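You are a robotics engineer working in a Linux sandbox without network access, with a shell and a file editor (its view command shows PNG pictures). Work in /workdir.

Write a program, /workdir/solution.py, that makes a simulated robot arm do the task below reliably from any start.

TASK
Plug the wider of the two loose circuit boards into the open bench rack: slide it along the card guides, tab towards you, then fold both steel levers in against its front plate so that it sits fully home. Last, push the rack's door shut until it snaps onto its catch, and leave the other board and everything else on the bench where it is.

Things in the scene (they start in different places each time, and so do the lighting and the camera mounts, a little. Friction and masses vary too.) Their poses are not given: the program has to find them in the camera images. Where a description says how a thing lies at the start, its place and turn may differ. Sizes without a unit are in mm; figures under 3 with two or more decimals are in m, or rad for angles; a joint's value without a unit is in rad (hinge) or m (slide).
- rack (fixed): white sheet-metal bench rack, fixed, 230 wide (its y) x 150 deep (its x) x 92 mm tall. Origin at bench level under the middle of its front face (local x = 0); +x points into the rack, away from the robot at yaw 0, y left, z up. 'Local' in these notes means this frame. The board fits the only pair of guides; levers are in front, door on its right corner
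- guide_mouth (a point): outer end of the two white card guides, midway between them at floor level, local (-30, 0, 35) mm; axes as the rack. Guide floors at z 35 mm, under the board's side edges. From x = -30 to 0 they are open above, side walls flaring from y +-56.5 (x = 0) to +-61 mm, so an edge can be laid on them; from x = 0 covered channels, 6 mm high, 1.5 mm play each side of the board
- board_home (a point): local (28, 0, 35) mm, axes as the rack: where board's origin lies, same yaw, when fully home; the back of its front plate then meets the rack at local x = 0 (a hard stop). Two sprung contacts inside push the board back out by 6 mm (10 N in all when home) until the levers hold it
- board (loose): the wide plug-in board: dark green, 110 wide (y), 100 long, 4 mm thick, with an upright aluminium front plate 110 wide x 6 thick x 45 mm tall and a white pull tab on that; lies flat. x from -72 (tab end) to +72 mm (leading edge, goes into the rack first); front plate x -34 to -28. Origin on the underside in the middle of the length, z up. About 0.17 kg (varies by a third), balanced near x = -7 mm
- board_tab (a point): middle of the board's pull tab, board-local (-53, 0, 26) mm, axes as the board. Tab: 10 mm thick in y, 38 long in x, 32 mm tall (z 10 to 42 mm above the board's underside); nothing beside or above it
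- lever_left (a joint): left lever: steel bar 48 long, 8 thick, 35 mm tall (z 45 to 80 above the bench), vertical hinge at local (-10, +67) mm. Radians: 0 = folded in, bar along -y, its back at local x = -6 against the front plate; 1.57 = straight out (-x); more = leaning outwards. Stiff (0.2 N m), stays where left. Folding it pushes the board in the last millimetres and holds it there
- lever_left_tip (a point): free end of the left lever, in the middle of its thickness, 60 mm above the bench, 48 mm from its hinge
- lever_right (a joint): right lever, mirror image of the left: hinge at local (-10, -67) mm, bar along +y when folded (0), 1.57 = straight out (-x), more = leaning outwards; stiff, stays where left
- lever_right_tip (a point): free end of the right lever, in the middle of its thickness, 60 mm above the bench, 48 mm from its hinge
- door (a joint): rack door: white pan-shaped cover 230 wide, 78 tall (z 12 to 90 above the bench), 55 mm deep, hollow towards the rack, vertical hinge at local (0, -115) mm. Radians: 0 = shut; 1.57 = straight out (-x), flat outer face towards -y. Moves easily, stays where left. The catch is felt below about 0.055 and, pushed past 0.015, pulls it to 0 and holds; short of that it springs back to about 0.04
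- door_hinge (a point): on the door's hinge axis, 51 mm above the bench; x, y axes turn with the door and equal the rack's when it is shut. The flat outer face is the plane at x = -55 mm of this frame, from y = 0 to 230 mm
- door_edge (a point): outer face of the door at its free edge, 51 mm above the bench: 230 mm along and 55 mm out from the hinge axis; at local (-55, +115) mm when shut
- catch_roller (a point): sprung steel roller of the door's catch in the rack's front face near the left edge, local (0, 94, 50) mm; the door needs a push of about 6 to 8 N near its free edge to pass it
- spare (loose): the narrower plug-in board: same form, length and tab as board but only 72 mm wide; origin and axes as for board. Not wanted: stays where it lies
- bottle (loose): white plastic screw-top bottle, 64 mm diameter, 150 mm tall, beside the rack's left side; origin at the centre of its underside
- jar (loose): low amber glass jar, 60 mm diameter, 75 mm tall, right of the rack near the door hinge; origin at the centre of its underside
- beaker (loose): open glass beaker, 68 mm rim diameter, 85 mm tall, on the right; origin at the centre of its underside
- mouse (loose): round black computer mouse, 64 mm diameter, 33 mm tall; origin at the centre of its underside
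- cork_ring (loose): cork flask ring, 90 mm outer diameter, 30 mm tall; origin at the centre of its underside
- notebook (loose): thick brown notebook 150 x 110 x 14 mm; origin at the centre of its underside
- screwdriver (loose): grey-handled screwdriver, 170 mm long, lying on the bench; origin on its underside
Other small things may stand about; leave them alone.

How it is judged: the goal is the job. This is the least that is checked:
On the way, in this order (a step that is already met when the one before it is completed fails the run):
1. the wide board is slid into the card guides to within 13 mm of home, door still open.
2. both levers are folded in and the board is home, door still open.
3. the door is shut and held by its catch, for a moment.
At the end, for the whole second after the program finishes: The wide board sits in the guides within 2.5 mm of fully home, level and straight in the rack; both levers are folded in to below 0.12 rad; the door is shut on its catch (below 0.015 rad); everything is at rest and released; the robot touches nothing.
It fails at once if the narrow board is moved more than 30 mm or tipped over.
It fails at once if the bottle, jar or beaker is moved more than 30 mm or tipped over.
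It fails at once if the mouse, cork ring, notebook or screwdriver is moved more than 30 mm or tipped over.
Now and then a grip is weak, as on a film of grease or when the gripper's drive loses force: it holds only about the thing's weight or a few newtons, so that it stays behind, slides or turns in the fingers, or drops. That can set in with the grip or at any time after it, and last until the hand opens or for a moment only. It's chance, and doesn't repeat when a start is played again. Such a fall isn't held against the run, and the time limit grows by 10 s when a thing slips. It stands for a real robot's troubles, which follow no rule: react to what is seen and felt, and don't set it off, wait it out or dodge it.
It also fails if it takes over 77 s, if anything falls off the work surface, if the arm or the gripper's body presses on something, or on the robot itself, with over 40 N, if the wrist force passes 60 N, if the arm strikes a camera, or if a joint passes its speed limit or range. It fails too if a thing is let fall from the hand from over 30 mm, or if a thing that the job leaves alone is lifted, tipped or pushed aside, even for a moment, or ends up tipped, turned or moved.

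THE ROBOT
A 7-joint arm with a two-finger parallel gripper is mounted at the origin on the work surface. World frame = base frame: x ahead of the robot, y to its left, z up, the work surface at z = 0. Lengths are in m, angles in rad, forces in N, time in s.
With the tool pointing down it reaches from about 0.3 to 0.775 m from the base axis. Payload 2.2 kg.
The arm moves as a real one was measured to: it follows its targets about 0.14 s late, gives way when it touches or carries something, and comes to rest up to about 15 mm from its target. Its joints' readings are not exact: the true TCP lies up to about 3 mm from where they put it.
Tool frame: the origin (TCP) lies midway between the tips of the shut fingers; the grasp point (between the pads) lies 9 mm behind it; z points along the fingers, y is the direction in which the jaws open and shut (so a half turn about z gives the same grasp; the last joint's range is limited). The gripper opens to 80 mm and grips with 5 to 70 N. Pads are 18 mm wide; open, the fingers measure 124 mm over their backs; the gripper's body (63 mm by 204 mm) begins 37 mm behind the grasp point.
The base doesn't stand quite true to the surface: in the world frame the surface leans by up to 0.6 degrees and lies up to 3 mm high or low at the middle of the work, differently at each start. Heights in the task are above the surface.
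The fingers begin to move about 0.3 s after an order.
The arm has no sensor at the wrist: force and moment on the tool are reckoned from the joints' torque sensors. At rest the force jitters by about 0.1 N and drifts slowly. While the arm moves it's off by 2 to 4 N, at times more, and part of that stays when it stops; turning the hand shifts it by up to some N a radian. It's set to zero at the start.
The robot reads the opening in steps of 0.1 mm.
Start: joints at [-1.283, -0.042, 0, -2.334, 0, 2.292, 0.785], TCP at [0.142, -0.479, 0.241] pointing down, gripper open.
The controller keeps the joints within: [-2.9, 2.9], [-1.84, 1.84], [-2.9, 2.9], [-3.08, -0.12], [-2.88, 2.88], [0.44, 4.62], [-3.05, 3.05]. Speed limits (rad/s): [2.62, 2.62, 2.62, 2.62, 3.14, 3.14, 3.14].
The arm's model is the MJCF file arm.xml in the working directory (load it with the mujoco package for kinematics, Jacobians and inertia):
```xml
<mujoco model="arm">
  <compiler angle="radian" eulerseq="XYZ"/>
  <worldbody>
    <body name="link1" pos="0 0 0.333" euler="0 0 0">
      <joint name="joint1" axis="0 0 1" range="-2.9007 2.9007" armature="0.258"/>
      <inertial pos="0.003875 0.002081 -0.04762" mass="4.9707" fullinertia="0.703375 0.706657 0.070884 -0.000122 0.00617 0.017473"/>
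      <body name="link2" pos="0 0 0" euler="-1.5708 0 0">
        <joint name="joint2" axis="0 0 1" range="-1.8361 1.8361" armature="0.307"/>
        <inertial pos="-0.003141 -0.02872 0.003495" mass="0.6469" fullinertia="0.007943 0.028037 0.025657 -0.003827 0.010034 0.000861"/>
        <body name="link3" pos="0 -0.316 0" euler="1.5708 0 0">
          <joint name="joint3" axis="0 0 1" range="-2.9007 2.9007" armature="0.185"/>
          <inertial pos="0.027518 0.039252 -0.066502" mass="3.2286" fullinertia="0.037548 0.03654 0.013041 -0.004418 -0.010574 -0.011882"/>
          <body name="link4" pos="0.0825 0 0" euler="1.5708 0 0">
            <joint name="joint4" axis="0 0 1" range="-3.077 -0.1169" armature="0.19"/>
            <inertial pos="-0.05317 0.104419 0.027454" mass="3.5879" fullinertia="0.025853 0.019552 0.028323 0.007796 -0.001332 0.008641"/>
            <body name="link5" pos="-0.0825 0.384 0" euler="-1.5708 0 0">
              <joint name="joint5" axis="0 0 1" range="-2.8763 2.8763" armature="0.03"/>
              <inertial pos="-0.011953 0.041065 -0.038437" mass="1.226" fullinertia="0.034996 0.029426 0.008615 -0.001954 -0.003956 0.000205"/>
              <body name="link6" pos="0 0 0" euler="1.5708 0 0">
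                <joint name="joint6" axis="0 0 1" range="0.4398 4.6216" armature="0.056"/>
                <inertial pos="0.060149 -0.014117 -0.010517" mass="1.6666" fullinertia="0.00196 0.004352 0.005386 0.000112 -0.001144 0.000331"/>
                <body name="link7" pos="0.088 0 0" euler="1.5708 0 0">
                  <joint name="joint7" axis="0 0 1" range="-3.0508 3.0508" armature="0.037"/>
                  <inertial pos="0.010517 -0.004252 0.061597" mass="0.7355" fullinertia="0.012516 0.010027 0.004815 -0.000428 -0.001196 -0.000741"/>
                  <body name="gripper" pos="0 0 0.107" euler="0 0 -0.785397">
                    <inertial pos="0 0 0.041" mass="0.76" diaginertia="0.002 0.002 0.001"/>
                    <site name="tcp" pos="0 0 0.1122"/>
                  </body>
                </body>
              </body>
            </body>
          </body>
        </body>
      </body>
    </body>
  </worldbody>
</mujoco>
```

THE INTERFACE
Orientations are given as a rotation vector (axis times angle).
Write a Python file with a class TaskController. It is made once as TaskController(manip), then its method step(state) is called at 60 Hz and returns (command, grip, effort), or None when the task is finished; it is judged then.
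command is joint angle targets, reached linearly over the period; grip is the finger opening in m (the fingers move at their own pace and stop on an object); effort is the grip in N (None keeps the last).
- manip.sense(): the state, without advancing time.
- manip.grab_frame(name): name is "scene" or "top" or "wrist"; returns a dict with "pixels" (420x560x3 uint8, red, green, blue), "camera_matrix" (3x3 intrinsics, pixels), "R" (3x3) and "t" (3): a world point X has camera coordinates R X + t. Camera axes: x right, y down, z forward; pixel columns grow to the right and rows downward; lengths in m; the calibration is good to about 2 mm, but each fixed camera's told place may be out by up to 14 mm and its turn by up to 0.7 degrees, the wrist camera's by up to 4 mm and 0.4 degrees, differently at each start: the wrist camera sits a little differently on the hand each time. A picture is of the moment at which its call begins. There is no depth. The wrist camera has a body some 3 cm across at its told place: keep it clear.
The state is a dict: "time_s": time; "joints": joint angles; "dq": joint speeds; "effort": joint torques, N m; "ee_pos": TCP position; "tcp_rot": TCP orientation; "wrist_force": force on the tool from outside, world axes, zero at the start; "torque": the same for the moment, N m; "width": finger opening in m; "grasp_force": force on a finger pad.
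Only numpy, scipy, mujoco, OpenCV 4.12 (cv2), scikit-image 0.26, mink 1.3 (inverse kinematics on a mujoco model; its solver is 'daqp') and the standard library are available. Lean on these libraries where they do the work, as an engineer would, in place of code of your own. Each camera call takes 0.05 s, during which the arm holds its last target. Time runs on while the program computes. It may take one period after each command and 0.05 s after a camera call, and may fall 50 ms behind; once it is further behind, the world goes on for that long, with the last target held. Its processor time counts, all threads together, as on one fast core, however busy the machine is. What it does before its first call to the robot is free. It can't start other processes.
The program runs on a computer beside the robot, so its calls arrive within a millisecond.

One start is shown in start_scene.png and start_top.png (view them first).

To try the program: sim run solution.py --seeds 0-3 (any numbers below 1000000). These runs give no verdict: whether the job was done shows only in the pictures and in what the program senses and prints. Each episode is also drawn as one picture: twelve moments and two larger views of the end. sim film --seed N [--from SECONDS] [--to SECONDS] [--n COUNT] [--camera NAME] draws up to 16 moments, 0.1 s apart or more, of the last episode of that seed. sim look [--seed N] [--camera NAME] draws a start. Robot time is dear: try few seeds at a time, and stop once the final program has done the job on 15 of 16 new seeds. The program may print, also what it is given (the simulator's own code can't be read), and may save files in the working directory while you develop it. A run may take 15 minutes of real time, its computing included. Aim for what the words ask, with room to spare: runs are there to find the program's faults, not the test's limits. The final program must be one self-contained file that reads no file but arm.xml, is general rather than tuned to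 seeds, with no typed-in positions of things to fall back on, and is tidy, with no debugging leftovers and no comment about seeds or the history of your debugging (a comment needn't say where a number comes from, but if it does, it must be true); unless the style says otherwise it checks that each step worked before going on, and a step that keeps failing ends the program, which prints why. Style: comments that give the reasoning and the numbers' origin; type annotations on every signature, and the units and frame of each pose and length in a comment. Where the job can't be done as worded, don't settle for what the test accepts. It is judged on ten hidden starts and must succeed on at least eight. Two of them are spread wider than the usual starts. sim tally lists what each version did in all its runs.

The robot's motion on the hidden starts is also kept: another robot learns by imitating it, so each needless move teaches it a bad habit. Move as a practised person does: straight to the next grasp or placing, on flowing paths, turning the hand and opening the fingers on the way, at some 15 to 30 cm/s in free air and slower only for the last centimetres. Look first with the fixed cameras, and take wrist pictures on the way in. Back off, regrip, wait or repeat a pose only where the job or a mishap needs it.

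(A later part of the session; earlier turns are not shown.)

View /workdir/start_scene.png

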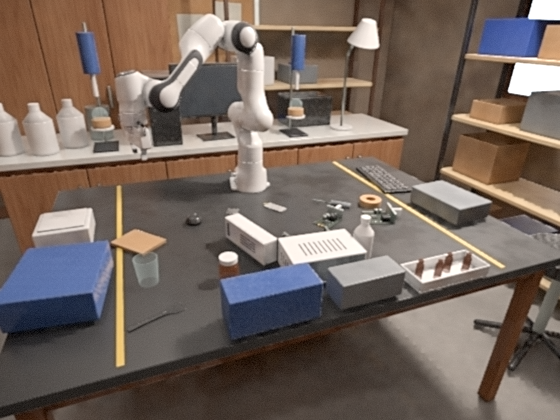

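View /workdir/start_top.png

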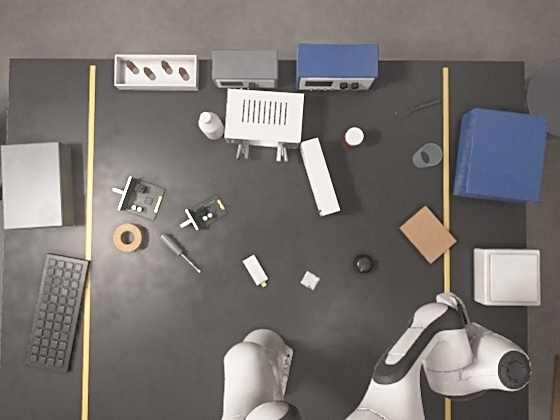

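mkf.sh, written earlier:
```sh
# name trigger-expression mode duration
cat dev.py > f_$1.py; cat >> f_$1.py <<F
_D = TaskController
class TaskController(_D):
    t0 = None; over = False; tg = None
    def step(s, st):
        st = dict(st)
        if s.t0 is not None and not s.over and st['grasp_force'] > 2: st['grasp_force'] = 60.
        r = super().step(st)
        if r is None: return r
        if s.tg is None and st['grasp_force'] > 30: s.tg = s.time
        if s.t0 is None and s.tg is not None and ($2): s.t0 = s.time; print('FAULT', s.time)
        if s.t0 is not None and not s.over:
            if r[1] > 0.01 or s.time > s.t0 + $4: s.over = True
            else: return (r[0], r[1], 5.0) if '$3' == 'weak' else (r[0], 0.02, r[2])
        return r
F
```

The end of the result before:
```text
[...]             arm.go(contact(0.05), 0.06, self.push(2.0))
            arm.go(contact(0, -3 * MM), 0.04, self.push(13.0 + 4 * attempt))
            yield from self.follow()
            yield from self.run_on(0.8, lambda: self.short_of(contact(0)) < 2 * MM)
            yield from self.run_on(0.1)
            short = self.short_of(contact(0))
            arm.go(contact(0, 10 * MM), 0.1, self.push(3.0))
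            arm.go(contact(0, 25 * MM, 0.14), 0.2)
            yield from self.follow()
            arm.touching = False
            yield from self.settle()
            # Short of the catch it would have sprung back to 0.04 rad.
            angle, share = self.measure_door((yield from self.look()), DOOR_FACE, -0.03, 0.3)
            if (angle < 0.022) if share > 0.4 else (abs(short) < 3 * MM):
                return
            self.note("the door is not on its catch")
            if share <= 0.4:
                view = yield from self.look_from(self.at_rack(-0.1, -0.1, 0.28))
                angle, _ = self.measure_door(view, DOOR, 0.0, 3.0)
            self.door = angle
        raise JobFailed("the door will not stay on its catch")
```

```bash
cd /workdir && awk 'length>100{print FILENAME": "FNR": "length": "$0}' solution.py; python -m pyflakes solution.py 2>&1 | head; python - <<'E'
import ast,re
src=open('solution.py').read();t=ast.parse(src)
for f in ast.walk(t):
    if isinstance(f,ast.FunctionDef):
        if f.returns is None or any(a.annotation is None and a.arg!='self' for a in f.args.args): print('ann',f.name)
        st={n.id for n in ast.walk(f) if isinstance(n,ast.Name) and isinstance(n.ctx,ast.Store)}|{a.arg for a in f.args.args}
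        ld={n.id for n in ast.walk(f) if isinstance(n,ast.Name) and isinstance(n.ctx,ast.Load)}
        if st-ld-{'_'}: print('unused',f.name,st-ld)
names=set(re.findall(r'\b[A-Za-z_]\w+\b',src))
for n in ast.walk(t):
    nm=None
    if isinstance(n,(ast.FunctionDef,ast.ClassDef)): nm=n.name
    elif isinstance(n,ast.Name) and isinstance(n.ctx,ast.Store): nm=n.id
    elif isinstance(n,ast.Attribute) and isinstance(n.ctx,ast.Store): nm=n.attr
    elif isinstance(n,ast.alias): nm=n.asname or n.name
    if nm and len(re.findall(r'\b'+nm+r'\b',src))<2: print('once',nm)
E
grep -n "print('#\|info = " p_*.py | grep -v p_dev; sim tally | tail -30
```

```text
solution.py: 858: 101:             views, LEVER, lambda angle: rack @ lever_frame(side, angle), np.arange(least, 2.3, 0.04))
solution.py: 1093: 101:         crept, share = find_setting([view], PLATE, lambda back: self.held @ transform((-back, 0, 0)),
solution.py: 1132: 103:             free = ((self.bench.room(place_level(sites, apply(flat, FOOTPRINT))).min(axis=1) > 10 * MM)
solution.py: 1301: 102:             arm.go(np.r_[here[:2] + 0.2 * (outside - here)[:2], outside[2:4], 0, 0])  # above the door
solution.py: 1306: 104:                 arm.go(contact(angle), min(0.22, 0.12 + 0.5 * (self.door - angle), 0.04 + 0.36 * angle))
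unused reach {'self'}
once TaskController
once annotations
once __add__
p_job.py:282:        print('#cam', [(np.round(e * 1e3, 1).tolist(), round(sh, 2)) for e, sh in errors])
p_job.py:293:        print('#rack', rack, '%.2f' % share, rack - self.rack)
p_job.py:312:        print('#lever seen %.2f %.2f' % (self.levers[side], share))
p_job.py:327:        print('#board %.2f' % self.time, board[:4], '%.2f' % share)
p_job.py:387:        print('#grasp', gaps[0], grasp, elbow)
p_job.py:414:        print('#held %.2f' % self.time, pose, '%.2f' % share, self.state['width'], '%.0f' % self.state['grasp_force'])
p_job.py:473:                info = lift, options[i], gaps[i].min(), over_things[i].mean(), costs[i]
p_job.py:477:        print('#carry', info)
p_job.py:490:        print('#draw', gaps[0], shifts[first_clear(gaps, 7 * MM)])
p_job.py:530:            print('#in', pose_of(np.linalg.inv(transform(self.rack)) @ self.hand @ self.held, 0), self.resistance)
p_job.py:555:        print('#crept %.1f %.2f' % (crept * 1e3, share))
p_job.py:605:            print('#site', site, in_place, free.sum())
p_job.py:623:        print('#between', board, share)
p_job.py:640:                print('#again', board, share)
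p_job.py:667:        print('#out %.1f %.2f' % (out * 1e3, share))
p_job.py:719:            print('#lever start', further, yaw, gaps[0], gaps[first_clear(gaps, 12 * MM)])
p_job.py:735:            print('#lever end %.1f %.1f' % (short * 1e3, force))
p_job.py:790:            print('#door %.1f %.3f %.2f' % (short * 1e3, angle, share))
versions 1-8: 16 runs
version 9, f_d.py: 1 runs, on seeds 26; peak wrist force 23 N, highest fall 35 mm, largest shift of a thing to be left alone 0 mm
version 10, f_b.py: 1 runs, on seeds 24; peak wrist force 7 N, highest fall 8 mm, largest shift of a thing to be left alone 0 mm
version 11, f_c.py: 1 runs, on seeds 21; peak wrist force 25 N, highest fall 0 mm, largest shift of a thing to be left alone 0 mm
version 12, f_d.py: 1 runs, on seeds 16; peak wrist force 22 N, highest fall 34 mm, largest shift of a thing to be left alone 7 mm
version 13, f_a.py: 1 runs, on seeds 28; peak wrist force 28 N, highest fall 0 mm, largest shift of a thing to be left alone 0 mm
version 14, f_d.py: 1 runs, on seeds 20; peak wrist force 22 N, highest fall 0 mm, largest shift of a thing to be left alone 0 mm
version 15, f_b.py: 1 runs, on seeds 24; peak wrist force 25 N, highest fall 10 mm, largest shift of a thing to be left alone 0 mm
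version 16, f_c.py: 1 runs, on seeds 30; peak wrist force 26 N, highest fall 0 mm, largest shift of a thing to be left alone 0 mm
version 17, f_a.py: 1 runs, on seeds 29; peak wrist force 25 N, highest fall 1 mm, largest shift of a thing to be left alone 0 mm
version 18, f_d.py: 1 runs, on seeds 41; peak wrist force 22 N, highest fall 0 mm, largest shift of a thing to be left alone 0 mm
version 19, f_a.py: 1 runs, on seeds 45; peak wrist force 22 N, highest fall 0 mm, largest shift of a thing to be left alone 0 mm
version 20, f_c.py: 1 runs, on seeds 34; peak wrist force 23 N, highest fall 0 mm, largest shift of a thing to be left alone 0 mm
The program as it stands hasn't run.
```

```bash
cd /workdir && sim tally; cat log_16.txt | grep -v '#held' | cut -c1-200; sim --help | head -30; cat mkf.sh
```

```text
versions 1-8: 16 runs
version 9, f_d.py: 1 runs, on seeds 26; peak wrist force 23 N, highest fall 35 mm, largest shift of a thing to be left alone 0 mm
version 10, f_b.py: 1 runs, on seeds 24; peak wrist force 7 N, highest fall 8 mm, largest shift of a thing to be left alone 0 mm
version 11, f_c.py: 1 runs, on seeds 21; peak wrist force 25 N, highest fall 0 mm, largest shift of a thing to be left alone 0 mm
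version 12, f_d.py: 1 runs, on seeds 16; peak wrist force 22 N, highest fall 34 mm, largest shift of a thing to be left alone 7 mm
version 13, f_a.py: 1 runs, on seeds 28; peak wrist force 28 N, highest fall 0 mm, largest shift of a thing to be left alone 0 mm
version 14, f_d.py: 1 runs, on seeds 20; peak wrist force 22 N, highest fall 0 mm, largest shift of a thing to be left alone 0 mm
version 15, f_b.py: 1 runs, on seeds 24; peak wrist force 25 N, highest fall 10 mm, largest shift of a thing to be left alone 0 mm
version 16, f_c.py: 1 runs, on seeds 30; peak wrist force 26 N, highest fall 0 mm, largest shift of a thing to be left alone 0 mm
version 17, f_a.py: 1 runs, on seeds 29; peak wrist force 25 N, highest fall 1 mm, largest shift of a thing to be left alone 0 mm
version 18, f_d.py: 1 runs, on seeds 41; peak wrist force 22 N, highest fall 0 mm, largest shift of a thing to be left alone 0 mm
version 19, f_a.py: 1 runs, on seeds 45; peak wrist force 22 N, highest fall 0 mm, largest shift of a thing to be left alone 0 mm
version 20, f_c.py: 1 runs, on seeds 34; peak wrist force 23 N, highest fall 0 mm, largest shift of a thing to be left alone 0 mm
The program as it stands hasn't run.
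seed 16: ran (31.46 s, 0.42 s of it while the program computed)
  peaks (forces smoothed over 0.04 s; joint_speed as a share of its limit): {'wrist_N': 22.33, 'joint_speed': 0.4}
  printed:
    #cam [([1.9, 0.9, -3.2], 0.84), ([2.0, 0.9, -3.0], 0.91), ([1.9, 0.9, -2.8], 0.92), ([2.0, 0.9, -2.8], 0.86)]
    #rack [ 0.6647 -0.0618  0.0026 -0.0611  0.     -0.0053] 0.93 [ 0.0072  0.0077  0.0026 -0.0004  0.     -0.0053]
    #lever seen 1.76 0.73
    #lever seen 1.75 0.94
    #board 4.43 [ 0.4967  0.3047  0.0007 -0.4805] 0.83
    #grasp 0.027849856901140037 [-0.054  0.     0.021  0.     0.     0.   ] 0.0
    #board 4.65 [ 0.4968  0.3046  0.0011 -0.4794] 0.89
    #board 4.88 [ 0.4968  0.3045  0.001  -0.4777] 0.90
    #board 5.10 [ 0.4968  0.3049  0.0015 -0.4798] 0.90
    #board 5.32 [ 0.496   0.3062  0.0022 -0.4785] 0.93
    #board 5.52 [ 0.4959  0.3061  0.0022 -0.4795] 0.89
    #draw 0.027891236844639258 (0.0, 0.0)
    #carry (0.065, array([ 0. , -0.1,  0. ]), np.float64(0.018167837900254287), np.float64(0.42857142857142855), np.float64(4.225210045591694))
    At 7.1 s: the grip has gone weak.
    FAULT 7.4667
    #site [ 0.4326  0.3338  0.0232 -0.4706  0.     -0.    ] [ 0.4126  0.2938  0.0232 -0.4706] 90
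    #between [ 0.5713  0.2646  0.0034 -0.4453  0.001   0.0002] 0.04918032786885246
    #again [ 0.5417  0.2412  0.0044 -0.8103  0.0531 -0.017 ] 0.10849056603773585
    #again [ 0.4965  0.1594  0.0036 -0.7252  0.0099  0.0136] 0.419811320754717
    #again [ 0.4377  0.297   0.0009 -0.8112  0.0062 -0.0123] 0.8272727272727273
    #board 10.74 [ 0.4376  0.2969  0.0008 -0.8115] 0.84
    #grasp 0.07777577245842694 [-0.054  0.     0.021  0.     0.     0.   ] 0.0
    #board 10.96 [ 0.4381  0.2966  0.0011 -0.8096] 0.83
    #board 11.18 [ 0.4392  0.2965  0.0014 -0.8065] 0.85
    #board 11.39 [ 0.4393  0.2969  0.0019 -0.8055] 0.88
    #board 11.61 [ 0.4378  0.2974  0.0026 -0.8088] 0.87
    #board 11.82 [ 0.4378  0.2975  0.0027 -0.8082] 0.86
    #board 11.91 [ 0.4378  0.2975  0.0025 -0.8079] 0.80
    #draw 0.002833731173714275 (np.float64(0.01199694980277155), np.float64(-0.0002705465390273006))
    #carry (0.065, array([-0.1, -0.1,  0. ]), np.float64(0.019025120076026695), np.float64(0.3333333333333333), np.float64(4.132418831886641))
    #crept 0.1 0.79
    #in [ 0.0205 -0.0002  0.0348  0.0086 -0.0025 -0.007 ] -1.286199109893885
    #lever start 0.0 0.0 0.01879965132435797 0.01879965132435797
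    #lever end 0.8 14.6
    #lever start 0.01 0.0 0.010712179138892997 0.012483405712728768
    #lever end 0.2 11.8
    VERIFY levers [array([0.05 , 0.692]), array([0.025, 0.577])] tab (0.0006739072214875011, 0.8)
    #door -0.4 -0.001 1.00
    Done at 30.1 s: board home, levers folded, door on its catch.
    data/r_0.665_-0.062.pkl
seed 16 drawn, picture: /workdir/pics/film_20_16.png
1 run
usage: sim [-h] {run,look,film,tally} ...

positional arguments:
  {run,look,film,tally}

options:
  -h, --help            show this help message and exit
# name trigger-expression mode duration
cat dev.py > f_$1.py; cat >> f_$1.py <<F
_D = TaskController
class TaskController(_D):
    t0 = None; over = False; tg = None
    def step(s, st):
        st = dict(st)
        pass
        r = super().step(st)
        if r is None: return r
        if s.tg is None and st['grasp_force'] > 30: s.tg = s.time
        if s.t0 is None and s.tg is not None and ($2): s.t0 = s.time; print('FAULT', s.time)
        if s.t0 is not None and not s.over:
            if r[1] > 0.01 or s.time > s.t0 + $4: s.over = True
            else: return (r[0], {'weak': r[1], 'loose': 0.0099, 'drop': 0.013}['$3'], 5.0)
        return r
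F
```

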